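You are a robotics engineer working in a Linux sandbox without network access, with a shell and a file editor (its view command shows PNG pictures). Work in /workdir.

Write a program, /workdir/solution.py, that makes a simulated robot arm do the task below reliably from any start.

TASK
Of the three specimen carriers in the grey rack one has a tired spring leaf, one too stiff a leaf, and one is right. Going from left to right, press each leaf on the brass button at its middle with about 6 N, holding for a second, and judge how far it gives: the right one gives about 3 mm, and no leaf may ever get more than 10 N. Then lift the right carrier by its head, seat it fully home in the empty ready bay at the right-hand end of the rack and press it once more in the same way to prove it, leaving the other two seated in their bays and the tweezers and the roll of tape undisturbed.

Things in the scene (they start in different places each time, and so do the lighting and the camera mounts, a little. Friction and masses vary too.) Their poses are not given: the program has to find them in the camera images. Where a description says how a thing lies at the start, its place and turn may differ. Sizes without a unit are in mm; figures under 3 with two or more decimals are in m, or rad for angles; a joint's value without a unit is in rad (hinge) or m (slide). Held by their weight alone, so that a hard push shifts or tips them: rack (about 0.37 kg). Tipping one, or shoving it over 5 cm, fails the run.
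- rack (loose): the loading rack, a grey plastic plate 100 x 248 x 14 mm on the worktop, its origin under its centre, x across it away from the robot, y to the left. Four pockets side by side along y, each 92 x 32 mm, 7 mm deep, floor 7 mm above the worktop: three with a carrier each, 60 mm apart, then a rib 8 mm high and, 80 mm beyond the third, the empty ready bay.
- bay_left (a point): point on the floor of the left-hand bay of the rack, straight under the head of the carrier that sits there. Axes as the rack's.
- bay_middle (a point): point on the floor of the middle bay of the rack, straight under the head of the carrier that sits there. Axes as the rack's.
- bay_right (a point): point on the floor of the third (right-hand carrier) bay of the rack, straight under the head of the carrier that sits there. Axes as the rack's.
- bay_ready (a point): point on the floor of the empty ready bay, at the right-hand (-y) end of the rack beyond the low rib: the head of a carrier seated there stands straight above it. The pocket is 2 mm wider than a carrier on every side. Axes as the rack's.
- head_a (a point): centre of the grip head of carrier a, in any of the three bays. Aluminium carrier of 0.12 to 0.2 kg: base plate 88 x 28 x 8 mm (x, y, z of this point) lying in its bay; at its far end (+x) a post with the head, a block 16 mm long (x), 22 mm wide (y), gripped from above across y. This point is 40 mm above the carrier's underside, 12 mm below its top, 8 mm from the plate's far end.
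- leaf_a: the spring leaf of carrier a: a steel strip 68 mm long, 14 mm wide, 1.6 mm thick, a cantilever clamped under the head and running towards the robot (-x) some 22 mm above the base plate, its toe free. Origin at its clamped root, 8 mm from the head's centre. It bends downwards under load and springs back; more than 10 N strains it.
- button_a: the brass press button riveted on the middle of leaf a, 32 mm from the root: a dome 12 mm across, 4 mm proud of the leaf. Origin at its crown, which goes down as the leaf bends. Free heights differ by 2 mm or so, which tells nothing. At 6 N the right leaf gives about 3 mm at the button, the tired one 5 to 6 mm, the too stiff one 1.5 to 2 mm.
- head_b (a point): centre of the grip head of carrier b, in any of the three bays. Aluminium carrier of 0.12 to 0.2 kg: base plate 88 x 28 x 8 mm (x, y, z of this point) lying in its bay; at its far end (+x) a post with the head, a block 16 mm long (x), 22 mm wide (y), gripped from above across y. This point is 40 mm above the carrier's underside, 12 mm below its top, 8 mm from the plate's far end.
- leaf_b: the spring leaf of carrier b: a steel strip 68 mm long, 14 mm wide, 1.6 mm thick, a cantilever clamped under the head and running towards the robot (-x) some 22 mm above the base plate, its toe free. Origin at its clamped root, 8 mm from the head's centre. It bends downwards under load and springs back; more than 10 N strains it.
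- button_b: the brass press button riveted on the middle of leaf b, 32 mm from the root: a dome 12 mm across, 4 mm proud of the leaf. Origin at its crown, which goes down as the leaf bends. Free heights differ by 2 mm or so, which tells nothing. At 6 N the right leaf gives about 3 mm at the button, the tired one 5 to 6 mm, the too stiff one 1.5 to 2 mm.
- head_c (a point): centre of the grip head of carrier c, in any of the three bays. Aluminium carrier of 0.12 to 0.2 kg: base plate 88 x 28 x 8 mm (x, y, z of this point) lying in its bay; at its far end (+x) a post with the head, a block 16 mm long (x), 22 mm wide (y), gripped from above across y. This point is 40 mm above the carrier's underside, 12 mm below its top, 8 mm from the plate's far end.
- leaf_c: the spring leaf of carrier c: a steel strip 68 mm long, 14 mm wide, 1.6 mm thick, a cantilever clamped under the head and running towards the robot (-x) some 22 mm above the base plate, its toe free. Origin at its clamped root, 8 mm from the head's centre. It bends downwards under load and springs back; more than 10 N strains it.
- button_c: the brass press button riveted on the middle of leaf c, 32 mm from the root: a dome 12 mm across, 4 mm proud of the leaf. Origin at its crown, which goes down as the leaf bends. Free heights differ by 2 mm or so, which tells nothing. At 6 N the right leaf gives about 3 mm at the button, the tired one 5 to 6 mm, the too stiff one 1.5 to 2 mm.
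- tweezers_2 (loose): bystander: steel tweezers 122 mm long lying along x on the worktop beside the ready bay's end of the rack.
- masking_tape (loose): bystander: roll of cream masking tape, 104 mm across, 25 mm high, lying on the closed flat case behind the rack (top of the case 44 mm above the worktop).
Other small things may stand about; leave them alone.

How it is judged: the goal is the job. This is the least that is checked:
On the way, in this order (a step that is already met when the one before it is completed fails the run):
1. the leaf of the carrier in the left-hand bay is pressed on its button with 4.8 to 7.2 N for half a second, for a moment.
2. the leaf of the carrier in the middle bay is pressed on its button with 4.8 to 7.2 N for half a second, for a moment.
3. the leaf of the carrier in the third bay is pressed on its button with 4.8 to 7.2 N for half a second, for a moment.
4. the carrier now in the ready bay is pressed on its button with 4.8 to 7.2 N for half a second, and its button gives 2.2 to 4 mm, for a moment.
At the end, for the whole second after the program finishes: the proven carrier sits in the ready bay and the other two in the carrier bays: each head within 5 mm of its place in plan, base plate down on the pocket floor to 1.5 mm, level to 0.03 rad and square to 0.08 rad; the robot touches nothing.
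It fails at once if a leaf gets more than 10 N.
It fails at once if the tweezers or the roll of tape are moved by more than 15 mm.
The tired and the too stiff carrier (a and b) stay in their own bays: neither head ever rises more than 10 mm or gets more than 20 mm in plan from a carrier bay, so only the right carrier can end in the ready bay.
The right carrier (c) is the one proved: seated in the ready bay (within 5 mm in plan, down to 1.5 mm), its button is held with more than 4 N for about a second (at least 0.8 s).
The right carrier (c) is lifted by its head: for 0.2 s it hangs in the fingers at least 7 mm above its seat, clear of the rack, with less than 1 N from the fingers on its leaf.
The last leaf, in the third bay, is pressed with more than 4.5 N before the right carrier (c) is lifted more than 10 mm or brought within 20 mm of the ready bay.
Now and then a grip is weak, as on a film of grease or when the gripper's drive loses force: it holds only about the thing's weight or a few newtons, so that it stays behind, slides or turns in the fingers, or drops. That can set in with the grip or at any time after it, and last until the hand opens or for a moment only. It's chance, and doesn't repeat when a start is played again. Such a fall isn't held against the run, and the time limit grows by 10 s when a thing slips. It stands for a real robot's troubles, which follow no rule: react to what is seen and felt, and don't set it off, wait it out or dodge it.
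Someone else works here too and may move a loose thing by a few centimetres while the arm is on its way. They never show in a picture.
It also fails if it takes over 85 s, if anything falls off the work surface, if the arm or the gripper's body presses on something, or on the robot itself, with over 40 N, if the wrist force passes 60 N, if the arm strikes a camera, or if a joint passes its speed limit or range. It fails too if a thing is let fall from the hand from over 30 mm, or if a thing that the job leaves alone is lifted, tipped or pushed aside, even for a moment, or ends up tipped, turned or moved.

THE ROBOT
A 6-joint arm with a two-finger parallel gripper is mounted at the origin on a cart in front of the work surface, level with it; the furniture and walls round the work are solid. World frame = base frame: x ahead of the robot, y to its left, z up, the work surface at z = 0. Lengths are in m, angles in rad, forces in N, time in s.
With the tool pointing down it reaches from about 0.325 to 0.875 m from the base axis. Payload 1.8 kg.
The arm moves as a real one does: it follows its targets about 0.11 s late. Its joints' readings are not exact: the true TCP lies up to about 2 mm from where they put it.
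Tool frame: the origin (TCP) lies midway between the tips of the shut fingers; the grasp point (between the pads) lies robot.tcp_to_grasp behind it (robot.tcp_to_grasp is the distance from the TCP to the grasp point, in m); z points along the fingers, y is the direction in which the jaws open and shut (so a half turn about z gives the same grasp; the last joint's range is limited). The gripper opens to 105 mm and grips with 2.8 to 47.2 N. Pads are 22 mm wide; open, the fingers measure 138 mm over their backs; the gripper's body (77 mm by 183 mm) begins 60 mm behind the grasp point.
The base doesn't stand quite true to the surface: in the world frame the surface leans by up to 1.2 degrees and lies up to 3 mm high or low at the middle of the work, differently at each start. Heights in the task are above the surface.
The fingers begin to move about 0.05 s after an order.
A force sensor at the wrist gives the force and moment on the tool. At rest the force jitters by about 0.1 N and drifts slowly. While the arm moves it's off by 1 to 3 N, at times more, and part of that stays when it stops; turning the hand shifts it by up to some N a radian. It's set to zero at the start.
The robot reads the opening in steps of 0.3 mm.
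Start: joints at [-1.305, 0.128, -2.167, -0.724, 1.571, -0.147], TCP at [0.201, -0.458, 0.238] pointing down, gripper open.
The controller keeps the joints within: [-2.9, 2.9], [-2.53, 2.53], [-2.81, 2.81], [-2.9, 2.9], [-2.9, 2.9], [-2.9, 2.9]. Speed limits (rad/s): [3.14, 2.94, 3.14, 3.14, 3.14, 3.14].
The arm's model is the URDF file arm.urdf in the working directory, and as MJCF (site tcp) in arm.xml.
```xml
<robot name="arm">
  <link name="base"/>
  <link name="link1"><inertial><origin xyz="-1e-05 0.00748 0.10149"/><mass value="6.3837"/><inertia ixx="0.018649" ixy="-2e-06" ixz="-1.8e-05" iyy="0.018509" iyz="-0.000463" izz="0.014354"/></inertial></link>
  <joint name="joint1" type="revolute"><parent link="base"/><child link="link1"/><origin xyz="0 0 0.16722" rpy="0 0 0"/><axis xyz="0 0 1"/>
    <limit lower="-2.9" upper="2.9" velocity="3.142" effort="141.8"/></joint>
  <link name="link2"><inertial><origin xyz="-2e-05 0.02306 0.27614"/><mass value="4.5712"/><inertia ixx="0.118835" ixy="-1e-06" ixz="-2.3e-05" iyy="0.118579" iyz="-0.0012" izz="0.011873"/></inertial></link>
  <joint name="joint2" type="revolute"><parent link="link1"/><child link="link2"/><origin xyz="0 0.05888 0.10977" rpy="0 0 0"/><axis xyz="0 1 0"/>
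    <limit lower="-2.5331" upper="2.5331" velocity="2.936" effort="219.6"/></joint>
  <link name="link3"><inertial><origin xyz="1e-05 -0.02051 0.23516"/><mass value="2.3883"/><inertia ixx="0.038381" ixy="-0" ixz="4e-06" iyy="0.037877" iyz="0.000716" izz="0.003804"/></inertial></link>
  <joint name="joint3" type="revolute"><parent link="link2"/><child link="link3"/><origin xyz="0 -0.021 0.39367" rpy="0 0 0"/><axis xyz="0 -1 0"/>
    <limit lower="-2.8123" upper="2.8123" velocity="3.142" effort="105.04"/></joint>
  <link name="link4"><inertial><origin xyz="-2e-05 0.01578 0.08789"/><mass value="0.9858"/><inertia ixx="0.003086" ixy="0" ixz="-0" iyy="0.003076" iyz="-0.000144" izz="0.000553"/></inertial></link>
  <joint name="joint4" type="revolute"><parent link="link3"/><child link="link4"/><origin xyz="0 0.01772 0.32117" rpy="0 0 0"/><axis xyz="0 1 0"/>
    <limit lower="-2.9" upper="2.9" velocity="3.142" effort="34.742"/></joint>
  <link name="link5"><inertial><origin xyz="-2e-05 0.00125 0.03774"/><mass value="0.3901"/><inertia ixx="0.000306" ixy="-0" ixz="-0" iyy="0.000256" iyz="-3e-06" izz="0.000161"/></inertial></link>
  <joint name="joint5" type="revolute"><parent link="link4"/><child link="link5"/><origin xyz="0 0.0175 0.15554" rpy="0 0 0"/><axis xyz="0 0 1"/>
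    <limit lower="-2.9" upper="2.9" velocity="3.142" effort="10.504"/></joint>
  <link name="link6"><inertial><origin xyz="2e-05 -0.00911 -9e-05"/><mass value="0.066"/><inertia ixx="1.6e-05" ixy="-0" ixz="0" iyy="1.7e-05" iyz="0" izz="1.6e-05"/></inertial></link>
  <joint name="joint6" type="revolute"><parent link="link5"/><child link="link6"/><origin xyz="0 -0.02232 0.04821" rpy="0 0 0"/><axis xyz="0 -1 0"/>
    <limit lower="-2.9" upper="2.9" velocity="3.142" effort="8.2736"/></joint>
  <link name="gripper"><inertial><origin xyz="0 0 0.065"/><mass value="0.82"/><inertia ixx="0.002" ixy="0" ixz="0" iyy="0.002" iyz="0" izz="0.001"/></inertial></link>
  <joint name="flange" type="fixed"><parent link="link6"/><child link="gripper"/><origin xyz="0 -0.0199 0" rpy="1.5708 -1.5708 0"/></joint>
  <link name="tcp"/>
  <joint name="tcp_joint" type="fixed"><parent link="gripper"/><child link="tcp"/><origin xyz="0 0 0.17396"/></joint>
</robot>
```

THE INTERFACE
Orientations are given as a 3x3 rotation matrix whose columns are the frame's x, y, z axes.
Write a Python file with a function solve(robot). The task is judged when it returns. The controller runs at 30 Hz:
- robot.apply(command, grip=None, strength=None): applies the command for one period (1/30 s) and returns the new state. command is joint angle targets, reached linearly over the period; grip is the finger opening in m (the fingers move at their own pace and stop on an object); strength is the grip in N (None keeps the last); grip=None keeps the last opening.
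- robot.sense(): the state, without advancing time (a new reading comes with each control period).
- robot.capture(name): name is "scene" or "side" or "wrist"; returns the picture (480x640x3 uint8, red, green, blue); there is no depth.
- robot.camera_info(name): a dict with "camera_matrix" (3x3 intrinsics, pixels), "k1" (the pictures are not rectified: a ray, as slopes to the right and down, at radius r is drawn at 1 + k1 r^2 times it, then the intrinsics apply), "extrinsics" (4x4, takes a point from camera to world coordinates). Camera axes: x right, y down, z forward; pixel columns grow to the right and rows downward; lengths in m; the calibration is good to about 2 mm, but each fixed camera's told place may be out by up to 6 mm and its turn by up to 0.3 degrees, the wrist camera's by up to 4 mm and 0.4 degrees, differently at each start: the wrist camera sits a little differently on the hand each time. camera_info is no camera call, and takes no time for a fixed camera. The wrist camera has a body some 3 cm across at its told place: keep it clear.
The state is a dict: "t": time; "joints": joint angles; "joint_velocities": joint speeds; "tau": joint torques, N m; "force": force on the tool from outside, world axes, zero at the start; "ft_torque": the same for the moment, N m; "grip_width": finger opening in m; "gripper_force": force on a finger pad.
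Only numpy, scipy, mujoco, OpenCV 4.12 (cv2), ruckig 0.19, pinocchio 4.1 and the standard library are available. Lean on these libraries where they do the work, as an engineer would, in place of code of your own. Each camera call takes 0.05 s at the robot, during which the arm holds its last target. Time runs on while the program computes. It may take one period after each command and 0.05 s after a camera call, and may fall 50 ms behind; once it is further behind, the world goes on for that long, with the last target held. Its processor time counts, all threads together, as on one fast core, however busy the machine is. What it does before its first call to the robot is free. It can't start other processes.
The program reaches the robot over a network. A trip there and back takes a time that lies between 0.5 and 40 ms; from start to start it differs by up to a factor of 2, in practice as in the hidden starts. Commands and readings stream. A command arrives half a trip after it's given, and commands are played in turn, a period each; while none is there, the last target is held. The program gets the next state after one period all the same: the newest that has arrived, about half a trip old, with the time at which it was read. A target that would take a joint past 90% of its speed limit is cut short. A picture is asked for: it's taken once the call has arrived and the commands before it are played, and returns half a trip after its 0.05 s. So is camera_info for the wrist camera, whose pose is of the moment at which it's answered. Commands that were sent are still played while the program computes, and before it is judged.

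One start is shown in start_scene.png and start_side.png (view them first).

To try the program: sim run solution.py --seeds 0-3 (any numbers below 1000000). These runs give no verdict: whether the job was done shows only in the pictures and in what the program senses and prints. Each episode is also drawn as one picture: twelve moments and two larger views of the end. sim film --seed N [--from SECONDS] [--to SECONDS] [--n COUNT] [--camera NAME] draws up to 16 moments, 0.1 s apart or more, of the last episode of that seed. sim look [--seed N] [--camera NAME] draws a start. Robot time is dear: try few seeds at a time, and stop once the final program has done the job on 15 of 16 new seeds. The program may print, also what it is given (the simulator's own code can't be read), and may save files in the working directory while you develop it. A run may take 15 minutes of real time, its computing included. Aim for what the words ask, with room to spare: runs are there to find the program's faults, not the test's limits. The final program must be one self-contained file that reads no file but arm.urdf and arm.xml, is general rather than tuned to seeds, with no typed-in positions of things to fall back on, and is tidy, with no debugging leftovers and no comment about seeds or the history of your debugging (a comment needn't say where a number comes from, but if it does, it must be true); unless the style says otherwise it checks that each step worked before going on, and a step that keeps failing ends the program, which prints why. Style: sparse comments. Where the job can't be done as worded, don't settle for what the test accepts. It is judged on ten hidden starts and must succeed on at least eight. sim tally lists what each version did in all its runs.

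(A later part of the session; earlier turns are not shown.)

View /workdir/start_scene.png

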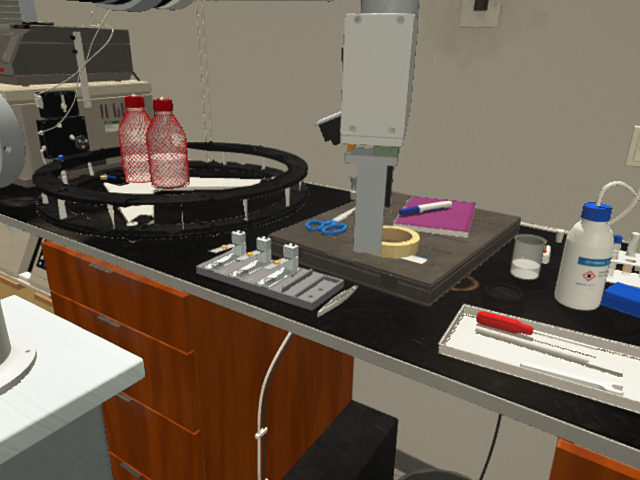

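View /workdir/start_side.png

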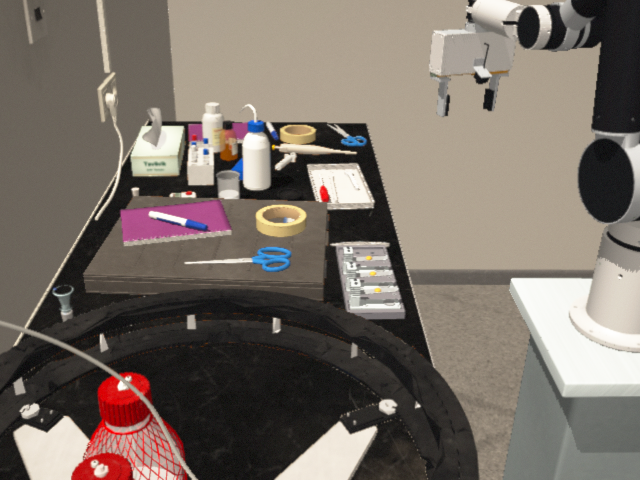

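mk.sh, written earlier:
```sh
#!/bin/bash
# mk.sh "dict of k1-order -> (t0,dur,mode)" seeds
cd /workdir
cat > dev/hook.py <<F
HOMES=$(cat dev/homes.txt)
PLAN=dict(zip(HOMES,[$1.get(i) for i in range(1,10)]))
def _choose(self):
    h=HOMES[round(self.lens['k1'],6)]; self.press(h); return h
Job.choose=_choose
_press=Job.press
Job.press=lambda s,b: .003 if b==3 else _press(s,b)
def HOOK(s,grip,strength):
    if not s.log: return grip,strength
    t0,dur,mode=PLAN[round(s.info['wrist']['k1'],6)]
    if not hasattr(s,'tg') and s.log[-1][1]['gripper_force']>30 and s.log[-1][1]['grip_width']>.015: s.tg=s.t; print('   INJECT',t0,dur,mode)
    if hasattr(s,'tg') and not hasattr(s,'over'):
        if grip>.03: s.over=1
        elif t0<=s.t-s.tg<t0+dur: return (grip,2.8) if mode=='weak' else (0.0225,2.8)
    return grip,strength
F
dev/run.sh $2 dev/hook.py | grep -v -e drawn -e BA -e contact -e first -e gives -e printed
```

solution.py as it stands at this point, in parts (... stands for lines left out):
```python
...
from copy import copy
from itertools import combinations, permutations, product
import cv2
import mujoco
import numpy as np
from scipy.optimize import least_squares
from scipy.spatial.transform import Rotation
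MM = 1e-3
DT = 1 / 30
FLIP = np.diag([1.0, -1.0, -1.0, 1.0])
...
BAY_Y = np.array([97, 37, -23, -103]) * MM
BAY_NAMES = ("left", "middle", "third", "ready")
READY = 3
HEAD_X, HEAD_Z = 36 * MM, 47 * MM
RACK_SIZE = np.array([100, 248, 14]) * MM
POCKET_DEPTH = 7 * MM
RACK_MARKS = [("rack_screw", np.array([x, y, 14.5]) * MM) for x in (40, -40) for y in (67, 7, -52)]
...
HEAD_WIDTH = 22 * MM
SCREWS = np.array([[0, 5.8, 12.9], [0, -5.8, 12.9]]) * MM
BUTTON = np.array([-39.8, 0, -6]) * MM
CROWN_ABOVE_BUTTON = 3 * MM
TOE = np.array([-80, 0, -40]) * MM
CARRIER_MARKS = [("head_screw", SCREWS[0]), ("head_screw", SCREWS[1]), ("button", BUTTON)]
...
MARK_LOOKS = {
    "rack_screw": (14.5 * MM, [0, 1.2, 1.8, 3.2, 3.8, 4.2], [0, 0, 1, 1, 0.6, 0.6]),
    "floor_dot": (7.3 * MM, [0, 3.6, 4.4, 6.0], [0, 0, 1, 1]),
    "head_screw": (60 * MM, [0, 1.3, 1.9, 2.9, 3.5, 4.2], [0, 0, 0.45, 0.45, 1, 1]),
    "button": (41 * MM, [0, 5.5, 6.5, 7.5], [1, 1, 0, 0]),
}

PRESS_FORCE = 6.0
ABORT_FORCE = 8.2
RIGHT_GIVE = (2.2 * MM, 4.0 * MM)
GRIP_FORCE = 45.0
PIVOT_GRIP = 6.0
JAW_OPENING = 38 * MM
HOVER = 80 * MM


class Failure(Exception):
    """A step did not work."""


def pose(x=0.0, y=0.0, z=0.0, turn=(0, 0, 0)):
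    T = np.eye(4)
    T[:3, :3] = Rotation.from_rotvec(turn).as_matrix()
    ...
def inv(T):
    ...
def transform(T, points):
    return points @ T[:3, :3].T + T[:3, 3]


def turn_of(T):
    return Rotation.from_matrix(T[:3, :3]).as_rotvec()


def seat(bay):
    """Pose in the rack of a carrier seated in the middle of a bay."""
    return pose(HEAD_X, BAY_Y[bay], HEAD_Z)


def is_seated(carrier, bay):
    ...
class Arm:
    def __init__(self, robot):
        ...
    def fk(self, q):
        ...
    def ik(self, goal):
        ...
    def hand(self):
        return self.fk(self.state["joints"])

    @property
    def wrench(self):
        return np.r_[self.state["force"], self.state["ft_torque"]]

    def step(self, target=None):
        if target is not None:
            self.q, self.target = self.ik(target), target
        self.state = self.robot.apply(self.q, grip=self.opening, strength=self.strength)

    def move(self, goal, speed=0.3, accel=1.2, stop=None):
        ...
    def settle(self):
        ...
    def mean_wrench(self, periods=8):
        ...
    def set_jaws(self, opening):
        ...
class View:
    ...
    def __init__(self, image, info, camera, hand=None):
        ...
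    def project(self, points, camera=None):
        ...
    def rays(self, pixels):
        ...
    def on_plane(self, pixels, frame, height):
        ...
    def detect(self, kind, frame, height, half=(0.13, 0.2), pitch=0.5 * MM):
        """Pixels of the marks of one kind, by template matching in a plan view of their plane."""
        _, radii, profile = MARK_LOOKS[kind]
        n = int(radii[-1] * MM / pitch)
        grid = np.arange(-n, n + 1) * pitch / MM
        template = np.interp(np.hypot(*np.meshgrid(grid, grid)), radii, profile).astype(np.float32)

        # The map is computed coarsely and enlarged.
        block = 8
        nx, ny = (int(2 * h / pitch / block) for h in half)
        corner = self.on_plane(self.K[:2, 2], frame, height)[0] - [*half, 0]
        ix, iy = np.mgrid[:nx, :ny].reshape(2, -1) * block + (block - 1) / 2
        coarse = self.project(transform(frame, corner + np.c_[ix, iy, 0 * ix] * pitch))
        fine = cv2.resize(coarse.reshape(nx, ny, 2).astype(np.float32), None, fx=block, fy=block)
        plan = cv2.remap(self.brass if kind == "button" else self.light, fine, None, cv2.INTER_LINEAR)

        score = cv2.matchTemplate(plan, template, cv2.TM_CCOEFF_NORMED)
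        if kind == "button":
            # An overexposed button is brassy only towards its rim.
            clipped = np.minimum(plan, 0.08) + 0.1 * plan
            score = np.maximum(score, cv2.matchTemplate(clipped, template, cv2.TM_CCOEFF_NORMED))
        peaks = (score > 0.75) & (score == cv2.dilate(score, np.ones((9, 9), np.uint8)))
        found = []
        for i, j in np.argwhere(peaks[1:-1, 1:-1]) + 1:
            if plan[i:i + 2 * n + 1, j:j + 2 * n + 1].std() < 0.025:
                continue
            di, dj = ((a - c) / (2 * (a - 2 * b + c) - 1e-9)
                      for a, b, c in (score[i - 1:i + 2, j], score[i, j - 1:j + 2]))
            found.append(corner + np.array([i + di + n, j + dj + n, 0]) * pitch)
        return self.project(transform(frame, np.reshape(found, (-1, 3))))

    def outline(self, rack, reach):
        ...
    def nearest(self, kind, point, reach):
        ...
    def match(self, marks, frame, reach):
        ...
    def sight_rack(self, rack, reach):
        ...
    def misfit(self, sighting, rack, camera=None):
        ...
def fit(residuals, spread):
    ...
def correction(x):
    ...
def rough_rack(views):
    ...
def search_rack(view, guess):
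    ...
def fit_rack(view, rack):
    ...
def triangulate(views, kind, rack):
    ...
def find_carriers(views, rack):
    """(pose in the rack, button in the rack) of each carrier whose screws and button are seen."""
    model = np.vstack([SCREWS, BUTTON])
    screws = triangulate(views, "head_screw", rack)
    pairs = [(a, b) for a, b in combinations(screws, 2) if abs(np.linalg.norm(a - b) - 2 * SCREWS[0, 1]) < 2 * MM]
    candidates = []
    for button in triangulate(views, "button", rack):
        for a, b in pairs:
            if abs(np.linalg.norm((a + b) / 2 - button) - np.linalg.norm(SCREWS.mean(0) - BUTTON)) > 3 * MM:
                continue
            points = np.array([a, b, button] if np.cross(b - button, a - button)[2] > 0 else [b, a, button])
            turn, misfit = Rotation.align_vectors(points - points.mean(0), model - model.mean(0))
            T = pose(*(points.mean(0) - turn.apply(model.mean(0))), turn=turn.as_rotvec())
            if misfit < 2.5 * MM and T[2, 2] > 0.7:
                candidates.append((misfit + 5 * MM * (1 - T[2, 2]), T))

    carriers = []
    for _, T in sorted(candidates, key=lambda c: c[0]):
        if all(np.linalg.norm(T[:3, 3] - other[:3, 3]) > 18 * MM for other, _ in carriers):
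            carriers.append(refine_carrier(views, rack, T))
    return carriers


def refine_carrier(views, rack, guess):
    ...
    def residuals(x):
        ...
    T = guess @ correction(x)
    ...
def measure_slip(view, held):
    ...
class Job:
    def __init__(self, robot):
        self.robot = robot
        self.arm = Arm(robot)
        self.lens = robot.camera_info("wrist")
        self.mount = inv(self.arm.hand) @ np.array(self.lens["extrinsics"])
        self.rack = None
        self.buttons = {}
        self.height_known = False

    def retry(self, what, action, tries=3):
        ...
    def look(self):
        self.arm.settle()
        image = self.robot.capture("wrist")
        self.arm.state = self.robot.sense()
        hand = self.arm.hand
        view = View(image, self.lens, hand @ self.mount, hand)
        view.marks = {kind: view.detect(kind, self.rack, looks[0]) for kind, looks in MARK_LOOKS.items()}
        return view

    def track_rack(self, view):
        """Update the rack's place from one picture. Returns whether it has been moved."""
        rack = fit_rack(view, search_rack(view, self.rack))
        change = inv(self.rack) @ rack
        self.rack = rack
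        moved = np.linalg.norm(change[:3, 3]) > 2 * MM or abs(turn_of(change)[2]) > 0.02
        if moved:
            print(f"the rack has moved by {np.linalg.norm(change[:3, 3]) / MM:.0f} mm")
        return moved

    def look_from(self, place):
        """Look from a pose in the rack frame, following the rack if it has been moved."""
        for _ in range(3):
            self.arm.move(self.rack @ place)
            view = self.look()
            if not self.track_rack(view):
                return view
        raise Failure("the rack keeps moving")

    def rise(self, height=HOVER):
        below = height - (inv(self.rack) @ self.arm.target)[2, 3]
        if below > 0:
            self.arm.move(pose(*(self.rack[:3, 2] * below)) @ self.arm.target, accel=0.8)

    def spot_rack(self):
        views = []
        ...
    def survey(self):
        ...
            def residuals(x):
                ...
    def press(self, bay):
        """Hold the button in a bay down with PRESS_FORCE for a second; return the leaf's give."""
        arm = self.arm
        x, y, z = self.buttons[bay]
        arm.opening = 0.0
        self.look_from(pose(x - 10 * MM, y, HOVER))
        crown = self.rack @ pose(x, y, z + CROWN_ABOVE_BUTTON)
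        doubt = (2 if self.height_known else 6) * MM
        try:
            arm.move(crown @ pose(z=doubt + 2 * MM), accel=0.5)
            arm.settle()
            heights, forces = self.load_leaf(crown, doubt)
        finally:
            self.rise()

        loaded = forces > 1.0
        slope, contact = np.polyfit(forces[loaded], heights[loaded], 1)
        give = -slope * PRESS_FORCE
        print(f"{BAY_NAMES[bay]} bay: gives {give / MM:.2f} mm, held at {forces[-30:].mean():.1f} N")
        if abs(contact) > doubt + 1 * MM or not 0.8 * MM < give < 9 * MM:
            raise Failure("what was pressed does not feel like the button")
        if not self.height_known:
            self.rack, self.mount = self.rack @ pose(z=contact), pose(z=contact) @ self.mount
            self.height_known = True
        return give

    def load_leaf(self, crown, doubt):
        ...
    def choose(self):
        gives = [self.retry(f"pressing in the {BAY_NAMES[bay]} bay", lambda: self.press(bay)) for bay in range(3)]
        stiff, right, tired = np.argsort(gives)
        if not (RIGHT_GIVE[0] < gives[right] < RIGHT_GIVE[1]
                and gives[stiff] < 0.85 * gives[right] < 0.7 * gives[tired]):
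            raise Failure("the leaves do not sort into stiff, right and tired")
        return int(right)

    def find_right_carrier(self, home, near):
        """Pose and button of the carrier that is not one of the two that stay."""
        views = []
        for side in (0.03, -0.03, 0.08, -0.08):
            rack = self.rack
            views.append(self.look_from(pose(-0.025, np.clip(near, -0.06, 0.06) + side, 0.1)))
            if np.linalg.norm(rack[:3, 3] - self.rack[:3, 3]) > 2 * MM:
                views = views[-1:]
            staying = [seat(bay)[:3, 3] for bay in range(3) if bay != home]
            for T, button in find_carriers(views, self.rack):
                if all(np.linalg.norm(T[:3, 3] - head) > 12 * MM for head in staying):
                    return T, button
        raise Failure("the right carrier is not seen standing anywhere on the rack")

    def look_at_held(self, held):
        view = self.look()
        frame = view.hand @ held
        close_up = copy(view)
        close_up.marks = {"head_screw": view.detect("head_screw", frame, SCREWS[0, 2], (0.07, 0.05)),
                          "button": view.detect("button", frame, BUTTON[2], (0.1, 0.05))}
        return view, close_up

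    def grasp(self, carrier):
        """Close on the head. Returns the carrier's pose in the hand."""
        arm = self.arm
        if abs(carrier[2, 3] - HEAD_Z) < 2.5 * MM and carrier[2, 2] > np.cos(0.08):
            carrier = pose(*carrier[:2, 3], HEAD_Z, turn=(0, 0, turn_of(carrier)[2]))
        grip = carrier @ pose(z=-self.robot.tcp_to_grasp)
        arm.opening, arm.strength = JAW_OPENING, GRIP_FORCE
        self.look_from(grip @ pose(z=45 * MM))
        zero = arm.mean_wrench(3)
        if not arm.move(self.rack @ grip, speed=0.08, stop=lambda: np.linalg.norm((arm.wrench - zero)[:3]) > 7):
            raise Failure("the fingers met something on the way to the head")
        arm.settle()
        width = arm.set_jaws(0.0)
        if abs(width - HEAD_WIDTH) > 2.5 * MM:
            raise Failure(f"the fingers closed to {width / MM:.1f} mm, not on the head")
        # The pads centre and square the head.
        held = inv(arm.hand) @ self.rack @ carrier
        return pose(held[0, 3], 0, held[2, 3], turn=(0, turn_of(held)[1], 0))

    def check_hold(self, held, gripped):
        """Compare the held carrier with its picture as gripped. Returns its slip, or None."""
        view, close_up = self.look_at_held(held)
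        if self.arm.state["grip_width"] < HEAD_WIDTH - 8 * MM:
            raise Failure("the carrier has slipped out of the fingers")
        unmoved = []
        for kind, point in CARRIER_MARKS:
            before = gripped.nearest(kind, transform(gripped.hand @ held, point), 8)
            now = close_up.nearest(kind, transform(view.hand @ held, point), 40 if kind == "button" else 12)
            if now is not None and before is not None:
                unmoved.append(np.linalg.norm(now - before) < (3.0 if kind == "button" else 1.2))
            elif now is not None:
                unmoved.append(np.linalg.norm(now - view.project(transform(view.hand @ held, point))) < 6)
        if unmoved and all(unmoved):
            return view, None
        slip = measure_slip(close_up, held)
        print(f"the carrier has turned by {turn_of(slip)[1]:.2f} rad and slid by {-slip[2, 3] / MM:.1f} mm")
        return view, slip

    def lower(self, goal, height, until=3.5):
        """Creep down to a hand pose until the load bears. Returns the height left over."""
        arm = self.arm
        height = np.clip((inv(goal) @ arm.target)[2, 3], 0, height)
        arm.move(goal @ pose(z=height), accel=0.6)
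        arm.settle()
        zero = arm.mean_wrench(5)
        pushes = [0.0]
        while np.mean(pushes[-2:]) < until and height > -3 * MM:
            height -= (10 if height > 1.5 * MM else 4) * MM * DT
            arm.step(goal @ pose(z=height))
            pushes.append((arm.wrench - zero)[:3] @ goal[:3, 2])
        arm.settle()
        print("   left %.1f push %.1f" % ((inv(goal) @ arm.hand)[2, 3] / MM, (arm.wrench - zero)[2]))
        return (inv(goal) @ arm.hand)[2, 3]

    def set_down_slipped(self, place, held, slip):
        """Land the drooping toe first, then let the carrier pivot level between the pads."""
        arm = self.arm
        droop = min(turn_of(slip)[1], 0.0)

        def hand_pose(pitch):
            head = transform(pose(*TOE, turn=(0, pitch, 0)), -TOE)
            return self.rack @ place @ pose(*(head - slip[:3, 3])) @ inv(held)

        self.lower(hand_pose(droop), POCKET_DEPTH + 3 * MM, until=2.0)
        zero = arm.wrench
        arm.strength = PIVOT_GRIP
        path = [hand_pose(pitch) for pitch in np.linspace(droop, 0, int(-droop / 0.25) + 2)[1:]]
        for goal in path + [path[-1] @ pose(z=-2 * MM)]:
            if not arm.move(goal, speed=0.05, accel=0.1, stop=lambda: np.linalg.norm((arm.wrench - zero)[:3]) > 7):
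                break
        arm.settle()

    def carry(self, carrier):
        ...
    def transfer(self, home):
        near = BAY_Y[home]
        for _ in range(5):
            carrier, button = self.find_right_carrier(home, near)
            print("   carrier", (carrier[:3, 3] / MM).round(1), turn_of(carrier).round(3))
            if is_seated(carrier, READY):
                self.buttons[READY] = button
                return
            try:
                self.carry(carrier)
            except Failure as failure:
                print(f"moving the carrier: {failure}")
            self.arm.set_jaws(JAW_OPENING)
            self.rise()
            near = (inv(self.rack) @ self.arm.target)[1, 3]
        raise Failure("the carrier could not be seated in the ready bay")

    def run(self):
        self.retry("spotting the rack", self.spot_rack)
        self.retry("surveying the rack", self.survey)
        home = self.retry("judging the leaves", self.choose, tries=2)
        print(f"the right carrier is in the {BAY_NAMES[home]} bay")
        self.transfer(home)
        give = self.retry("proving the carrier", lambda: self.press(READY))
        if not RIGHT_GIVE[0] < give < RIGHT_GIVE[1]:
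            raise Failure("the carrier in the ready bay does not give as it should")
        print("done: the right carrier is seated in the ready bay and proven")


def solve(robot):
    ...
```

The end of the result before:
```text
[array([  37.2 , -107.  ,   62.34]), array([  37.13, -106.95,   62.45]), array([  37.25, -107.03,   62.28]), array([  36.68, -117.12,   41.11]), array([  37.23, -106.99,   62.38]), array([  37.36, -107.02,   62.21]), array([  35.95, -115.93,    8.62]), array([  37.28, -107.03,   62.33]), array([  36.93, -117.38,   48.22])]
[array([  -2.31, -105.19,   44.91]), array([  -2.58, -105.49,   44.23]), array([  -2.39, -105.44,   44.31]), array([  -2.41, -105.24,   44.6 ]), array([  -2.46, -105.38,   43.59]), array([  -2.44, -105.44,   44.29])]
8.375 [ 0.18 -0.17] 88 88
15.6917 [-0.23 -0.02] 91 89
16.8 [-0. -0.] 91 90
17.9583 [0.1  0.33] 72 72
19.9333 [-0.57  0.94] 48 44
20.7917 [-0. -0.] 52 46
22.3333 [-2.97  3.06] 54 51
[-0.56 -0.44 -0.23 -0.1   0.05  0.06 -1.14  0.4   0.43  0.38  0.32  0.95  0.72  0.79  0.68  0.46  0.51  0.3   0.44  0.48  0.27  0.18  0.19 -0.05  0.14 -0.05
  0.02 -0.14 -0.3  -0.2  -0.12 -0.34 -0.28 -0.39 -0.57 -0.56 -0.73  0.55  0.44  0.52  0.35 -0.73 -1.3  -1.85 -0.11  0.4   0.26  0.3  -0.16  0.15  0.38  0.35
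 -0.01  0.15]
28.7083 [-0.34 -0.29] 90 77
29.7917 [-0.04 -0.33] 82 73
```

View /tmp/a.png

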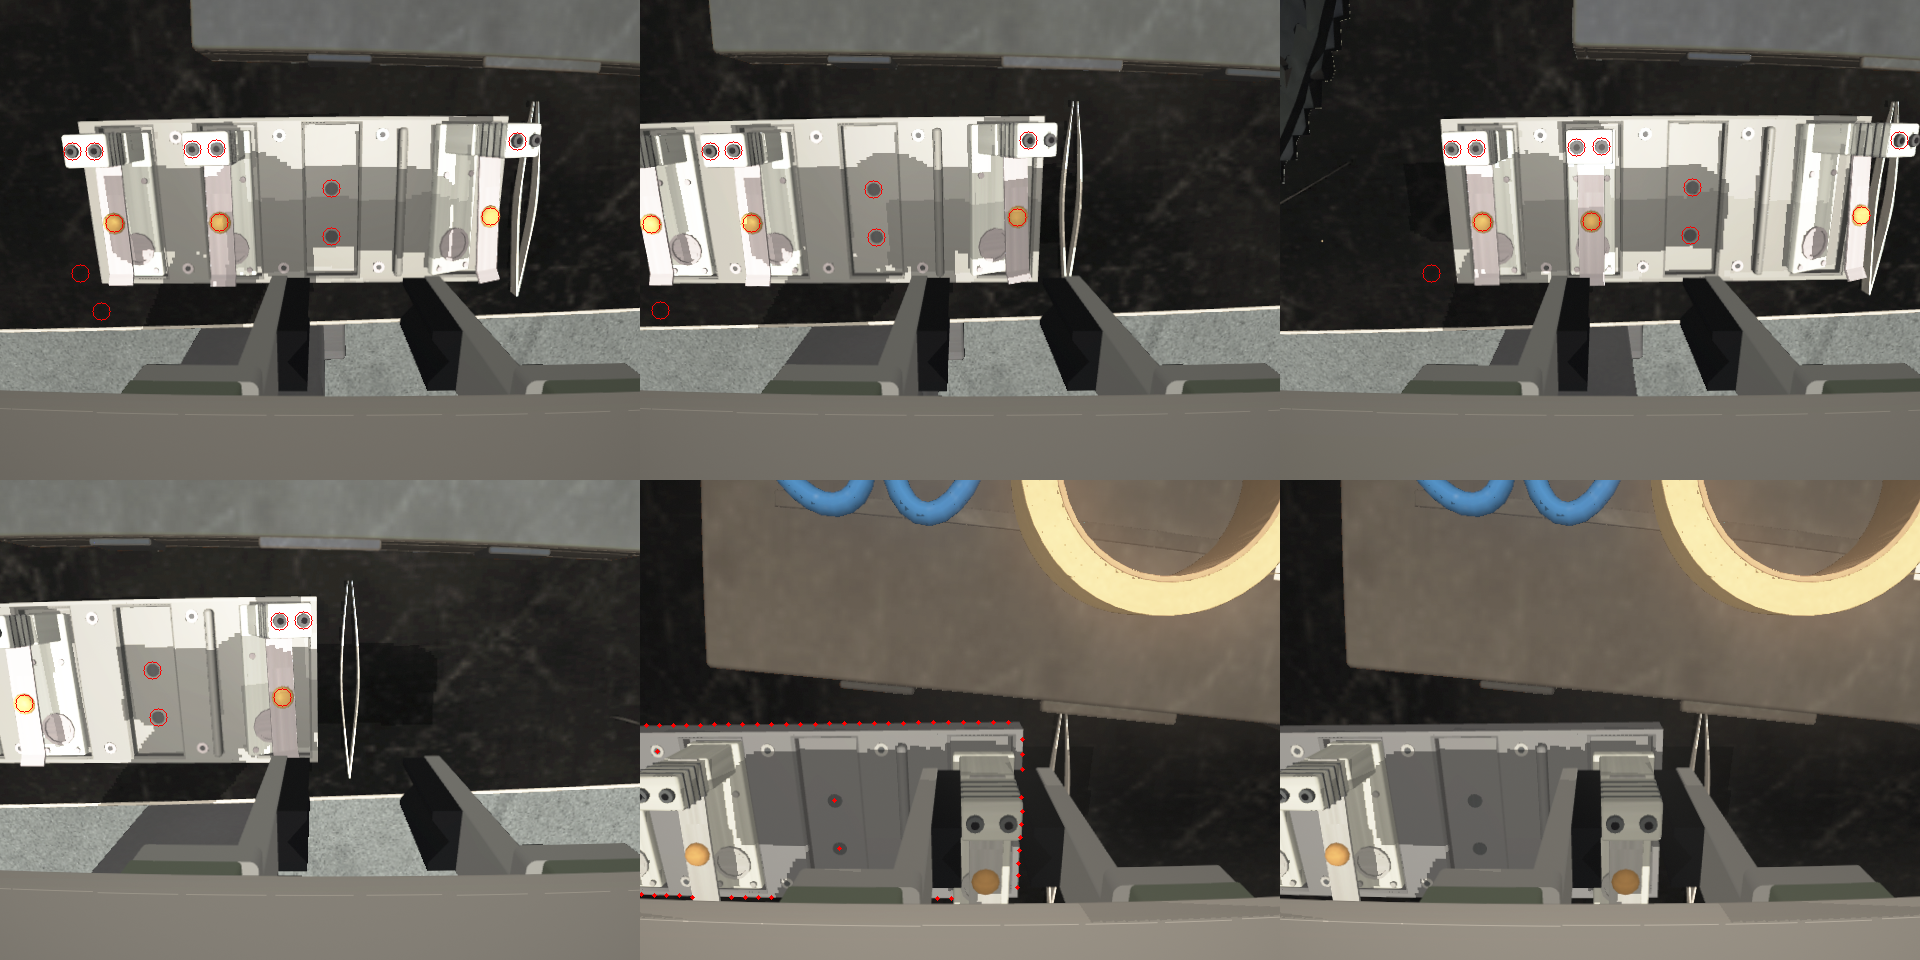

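```bash
cd /workdir; cat > dev/edit4.py <<'E'
s=open('solution.py').read()
def rep(a,b):
    global s
    assert s.count(a)==1,a
    s=s.replace(a,b)
def between(a,b,new):
    global s
    i=s.index(a); j=s.index(b,i); s=s[:i]+new+s[j:]
rep('HOVER = 80 * MM\n','HOVER = 80 * MM\nLIFT_OVER_RIB = 23 * MM\nLIFT_OVER_CARRIERS = 62 * MM\n')
rep('''def seat(bay):''','''def apart(a, b):
    return np.linalg.norm(a[:3, 3] - b[:3, 3])


def seat(bay):''')
rep('np.linalg.norm(T[:3, 3] - other[:3, 3])','apart(T, other)')
rep('(score > 0.75)','(score > 0.72)')
rep('''    def step(self, target=None):''','''    def holding(self):
        return self.state["grip_width"] > HEAD_WIDTH - 4 * MM and self.state["gripper_force"] > 0.2

    def bump(self, limit):
        """A test for the force having changed by more than a limit from what it is now."""
        zero = self.wrench
        return lambda: np.linalg.norm((self.wrench - zero)[:3]) > limit

    def step(self, target=None):''')
between('        rack = fit_rack(view, search','    def look_from','''        before = self.rack
        found = search_rack(view, before)
        self.rack = fit_rack(view, before if apart(found, before) < 3 * MM else found)
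        moved = apart(self.rack, before) > 2 * MM or abs(turn_of(inv(before) @ self.rack)[2]) > 0.02
        if moved:
            print(f"the rack has moved by {apart(self.rack, before) / MM:.0f} mm")
        return moved

    def rack_in_place(self, view):
        error = view.misfit(view.sight_rack(self.rack, 6), self.rack)
        return (np.abs(error) < 2).sum() >= 15 and apart(search_rack(view, self.rack), self.rack) < 8 * MM

''')
rep('''    def rise(self, height=HOVER):
        below = height -''','''    def rise(self):
        below = HOVER -''')
rep('doubt = (2 if self.height_known else 6) * MM','doubt = (2.5 if self.height_known else 6) * MM')
rep('''            arm.move(crown @ pose(z=doubt + 2 * MM), accel=0.5)
''','''            if not arm.move(crown @ pose(z=doubt + 2 * MM), accel=0.4, stop=arm.bump(4.0)):
                raise Failure("the fingers met something on the way to the button")
''')
rep('abs(contact) > doubt + 1 * MM','abs(contact) > doubt + 2 * MM')
between('    def find_right_carrier','    def look_at_held','''    def look_at_carriers(self, y):
        """Two pictures from either side of a place along the rack."""
        views = []
        for side in (0.025, -0.025, 0.025):
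            before = self.rack
            view = self.look_from(pose(-0.025, y - self.mount[1, 3] + side, 0.1))
            views = [view] if apart(self.rack, before) > 2 * MM else views + [view]
            if len(views) == 2:
                break
        return views

    def find_right_carrier(self, home, y):
        """Pose and button of the carrier that is not one of the two that stay."""
        staying = [bay for bay in range(3) if bay != home]
        for _ in range(3):
            views = self.look_at_carriers(y)
            for T, button in find_carriers(views, self.rack):
                if all(apart(T, seat(bay)) > 12 * MM for bay in staying):
                    return T, button
            strays = [button for button in triangulate(views, "button", self.rack)
                      if all(np.linalg.norm(button - self.buttons[bay]) > 10 * MM for bay in staying)]
            y = np.clip(strays[0][1] - 0.01 * np.sign(y - strays[0][1]), -0.14, 0.12) if strays else -0.5 * y
        raise Failure("the right carrier is not seen upright; it may have fallen over")

''')
rep('''        zero = arm.mean_wrench(3)
        if not arm.move(self.rack @ grip, speed=0.08, stop=lambda: np.linalg.norm((arm.wrench - zero)[:3]) > 7):''','''        if not arm.move(self.rack @ grip, speed=0.08, stop=arm.bump(6.0)):''')
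rep('''        if self.arm.state["grip_width"] < HEAD_WIDTH - 8 * MM:
            raise Failure("the carrier has slipped out of the fingers")
''','''        if not self.arm.holding():
            raise Failure("the carrier has slipped out of the fingers")
''')
between('    def lower(self','    def set_down_slipped','''    def move_held(self, goal, **limits):
        """Move with the carrier. Returns False if it met something."""
        bump = self.arm.bump(6.0)
        arrived = self.arm.move(goal, stop=lambda: bump() or not self.arm.holding(), **limits)
        if not self.arm.holding():
            raise Failure("the carrier has slipped out of the fingers")
        if not arrived:
            self.arm.move(self.arm.hand)
        return arrived

    def lower(self, goal, until):
        """Creep down to a hand pose until the load bears. Returns the height left over."""
        arm = self.arm
        height = np.clip((inv(goal) @ arm.target)[2, 3], 0, POCKET_DEPTH + 3 * MM)
        if self.move_held(goal @ pose(z=height), accel=0.3):
            zero = arm.mean_wrench()
            pushes = [0.0]
            while np.mean(pushes[-2:]) < until and height > -3 * MM and arm.holding():
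                height -= (10 if height > 1.5 * MM else 4) * MM * DT
                arm.step(goal @ pose(z=height))
                pushes.append((arm.wrench - zero)[:3] @ goal[:3, 2])
        arm.settle()
        return (inv(goal) @ arm.hand)[2, 3]

''')
between('        self.lower(hand_pose(droop)','    def run(','''        self.lower(hand_pose(droop), until=2.0)
        arm.strength = PIVOT_GRIP
        bump = arm.bump(5.0)
        for pitch in np.linspace(droop, 0, int(-droop / 0.25) + 2)[1:]:
            if not arm.move(hand_pose(pitch), speed=0.05, accel=0.1, stop=bump):
                break
        arm.settle()

    def carry(self, carrier):
        """Take the carrier by its head from where it stands and put it down in the ready bay."""
        arm = self.arm
        held = self.grasp(carrier)
        _, gripped = self.look_at_held(held)
        self.move_held(pose(z=12 * MM) @ arm.target, accel=0.3)
        _, slip = self.check_hold(held, gripped)
        if slip is not None:
            self.set_down_slipped(carrier, held, slip)
            raise Failure("the grip did not hold")

        x, y, z = carrier[:3, 3]
        lift = max(LIFT_OVER_CARRIERS if y > BAY_Y[2] + 15 * MM else LIFT_OVER_RIB, z - HEAD_Z + 15 * MM)
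        low, high, across = (seat(READY) @ pose(z=h) @ inv(held) for h in (LIFT_OVER_RIB, LIFT_OVER_CARRIERS, lift))
        self.move_held(self.rack @ pose(x, y, HEAD_Z + lift, turn=(0, 0, turn_of(carrier)[2])) @ inv(held))
        if not self.move_held(self.rack @ across):
            print("the carrier caught on something; going higher")
            self.move_held(pose(z=45 * MM) @ arm.target)
            self.move_held(self.rack @ across @ pose(z=45 * MM), speed=0.1)

        for _ in range(2):
            self.move_held(self.rack @ low, speed=0.12)
            view, slip = self.check_hold(held, gripped)
            if not self.rack_in_place(view):
                self.move_held(self.rack @ high)
                self.look_from(high)
                _, slip = self.check_hold(held, gripped)
            if slip is not None:
                self.set_down_slipped(seat(READY), held, slip)
                return
            if self.lower(self.rack @ seat(READY) @ inv(held), until=3.5) < 2.5 * MM:
                return
            print("the carrier bears before it is home")

    def let_go(self):
        """Lower whatever is still between the fingers until it bears, open, and rise."""
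        arm = self.arm
        if arm.holding() and not self.carrier_down:
            drop = (inv(self.rack) @ arm.target)[2, 3] - (HEAD_Z - self.robot.tcp_to_grasp)
            arm.move(pose(z=-max(drop, 0)) @ arm.target, speed=0.03, stop=arm.bump(3.0))
            arm.settle()
        if arm.state["grip_width"] > HEAD_WIDTH - 4 * MM:
            arm.set_jaws(JAW_OPENING)
        self.rise()

    def transfer(self, home):
        carrier, button = self.find_right_carrier(home, BAY_Y[home])
        for _ in range(4):
            try:
                self.carry(carrier)
            except Failure as failure:
                print(f"moving the carrier: {failure}")
            self.let_go()
            carrier, button = self.find_right_carrier(home, (inv(self.rack) @ self.arm.target)[1, 3])
            if is_seated(carrier, READY):
                self.buttons[READY] = button
                return
            print("the carrier is not yet seated in the ready bay")
        raise Failure("the carrier could not be seated in the ready bay")

    def check_bays(self, bays):
        missing = set(bays)
        for y in (0.0, BAY_Y[READY], BAY_Y[0]):
            carriers = find_carriers(self.look_at_carriers(y), self.rack)
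            missing = {bay for bay in missing if not any(is_seated(T, bay) for T, _ in carriers)}
            if not missing:
                return
        raise Failure(f"no carrier is seen seated in the {BAY_NAMES[min(missing)]} bay")

''')
rep('''        if arm.holding() and not self.carrier_down:''','''        if arm.holding() and self.in_the_air:''')
rep('''        self.height_known = False
''','''        self.height_known = False
        self.in_the_air = False
''')
rep('''        bump = self.arm.bump(6.0)
''','''        self.in_the_air = True
        bump = self.arm.bump(6.0)
''')
rep('''        arm.settle()
        return (inv(goal) @ arm.hand)[2, 3]''','''        arm.settle()
        self.in_the_air = False
        return (inv(goal) @ arm.hand)[2, 3]''')
rep('''            arm.set_jaws(JAW_OPENING)
        self.rise()''','''            arm.set_jaws(JAW_OPENING)
        self.in_the_air = False
        self.rise()''')
rep('''        print("done: the''','''        self.check_bays(bay for bay in range(4) if bay != home)
        print("done: the''')
open('solution.py','w').write(s)
E
python3 dev/edit4.py; grep -n 'print("  ' solution.py
cat >> dev/tail.py <<'E'
_frc=Job.find_right_carrier
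def frc(s,*a):
    T,b=_frc(s,*a); print('   carrier',(T[:3,3]*1e3).round(1),turn_of(T).round(3)); return T,b
Job.find_right_carrier=frc
_lo=Job.lower
def lo(s,*a,**k):
    r=_lo(s,*a,**k); print('   left %.1f Fz %.1f'%(r*1e3,s.arm.wrench[2])); return r
Job.lower=lo
E
dev/mk.sh "{1:(2.9,0.04,'open'),2:(1.7,9,'open'),3:(3.2,9,'open'),5:(2.05,9,'open'),6:(3.5,9,'open'),7:(2.0,0.1,'open')}" 1-3;  dev/mk.sh "{5:(2.05,9,'open'),6:(3.5,9,'open'),7:(1.6,0.07,'open')}" 5-7
```

```text
seed 1: ran (32.59 s, 1.08 s of it while the program computed)
  peaks (forces smoothed over 0.04 s; joint_speed as a share of its limit): {'wrist_N': 5.9, 'joint_speed': 0.64}
    [14.3] the right carrier is in the middle bay
    [16.3]    carrier [35.  36.5 45.9] [-0.019  0.014 -0.006]
    [19.2]    INJECT 2.9 0.04 open
    [22.9] the carrier has turned by -0.01 rad and slid by 2.7 mm
    [25.1]    left 0.2 Fz 3.3
    [28.5]    carrier [  34.7 -102.3   46.8] [-0.002  0.005 -0.011]
    [30.9] done: the right carrier is seated in the ready bay and proven
    rec 228623
seed 2: ran (28.09 s, 0.79 s of it while the program computed)
  peaks (forces smoothed over 0.04 s; joint_speed as a share of its limit): {'wrist_N': 6.04, 'joint_speed': 0.63}
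    [13.0] the right carrier is in the left bay
    [14.9]    carrier [34.2 98.1 45.2] [0.012 0.014 0.001]
    [17.7]    INJECT 1.7 9 open
    [19.5] moving the carrier: the carrier has slipped out of the fingers
    [26.4] stopped: the right carrier is not seen upright; it may have fallen over
    rec 228596
seed 3: ran (38.2 s, 1.14 s of it while the program computed)
  peaks (forces smoothed over 0.04 s; joint_speed as a share of its limit): {'wrist_N': 6.12, 'joint_speed': 0.63}
    [13.8] the right carrier is in the left bay
    [15.4]    carrier [34.5 97.6 46.8] [ 0.001  0.004 -0.002]
    [18.0]    INJECT 3.2 9 open
    [21.3] moving the carrier: the carrier has slipped out of the fingers
    [24.0]    carrier [  36.8 -105.3   53. ] [-0.006 -0.077 -0.026]
    [24.0] the carrier is not yet seated in the ready bay
    [31.2]    left -0.1 Fz 6.0
    [34.2]    carrier [  37.  -103.8   47.1] [-0.014  0.005 -0.011]
    [36.6] done: the right carrier is seated in the ready bay and proven
    rec 228666
3 run
seed 5: ran (27.8 s, 1.18 s of it while the program computed)
  peaks (forces smoothed over 0.04 s; joint_speed as a share of its limit): {'wrist_N': 6.36, 'joint_speed': 0.65}
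    [14.3] the right carrier is in the third bay
    [16.2]    carrier [ 34.3 -21.1  45.4] [-0.001  0.014 -0.003]
    [18.8]    INJECT 2.05 9 open
    [20.9] moving the carrier: the carrier has slipped out of the fingers
    [23.7]    carrier [  37.2 -101.4   46.5] [0.005 0.006 0.019]
    [26.2] done: the right carrier is seated in the ready bay and proven
    rec 229094
seed 6: ran (39.6 s, 1.1 s of it while the program computed)
  peaks (forces smoothed over 0.04 s; joint_speed as a share of its limit): {'wrist_N': 6.12, 'joint_speed': 0.63}
    [14.8] the right carrier is in the left bay
    [16.7]    carrier [34.8 98.  45.9] [-0.001  0.008 -0.002]
    [19.2]    INJECT 3.5 9 open
    [22.8] moving the carrier: the carrier has slipped out of the fingers
    [25.6]    carrier [  40.7 -104.6   52.9] [-0.002 -0.083 -0.014]
    [25.6] the carrier is not yet seated in the ready bay
    [32.8]    left -0.5 Fz 6.0
    [35.7]    carrier [  36.1 -103.6   46.7] [-0.005  0.002 -0.012]
    [37.9] done: the right carrier is seated in the ready bay and proven
    rec 229275
seed 7: ran (41.13 s, 1.38 s of it while the program computed)
  peaks (forces smoothed over 0.04 s; joint_speed as a share of its limit): {'wrist_N': 10.64, 'joint_speed': 0.64}
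    [14.6] the right carrier is in the left bay
    [16.7]    carrier [33.6 98.3 45.6] [-0.006  0.012 -0.   ]
    [19.5]    INJECT 1.6 0.07 open
    [20.7] the carrier has turned by 0.00 rad and slid by 11.2 mm
    [22.2]    left 0.2 Fz 9.8
    [22.4] moving the carrier: the grip did not hold
    [25.5]    carrier [37.5 97.3 46.2] [-0.039  0.007 -0.025]
    [25.5] the carrier is not yet seated in the ready bay
    [34.3]    left 2.0 Fz 7.8
    [37.0]    carrier [  35.3 -103.9   46.8] [-0.009  0.003 -0.01 ]
    [39.5] done: the right carrier is seated in the ready bay and proven
    rec 229378
3 run
```

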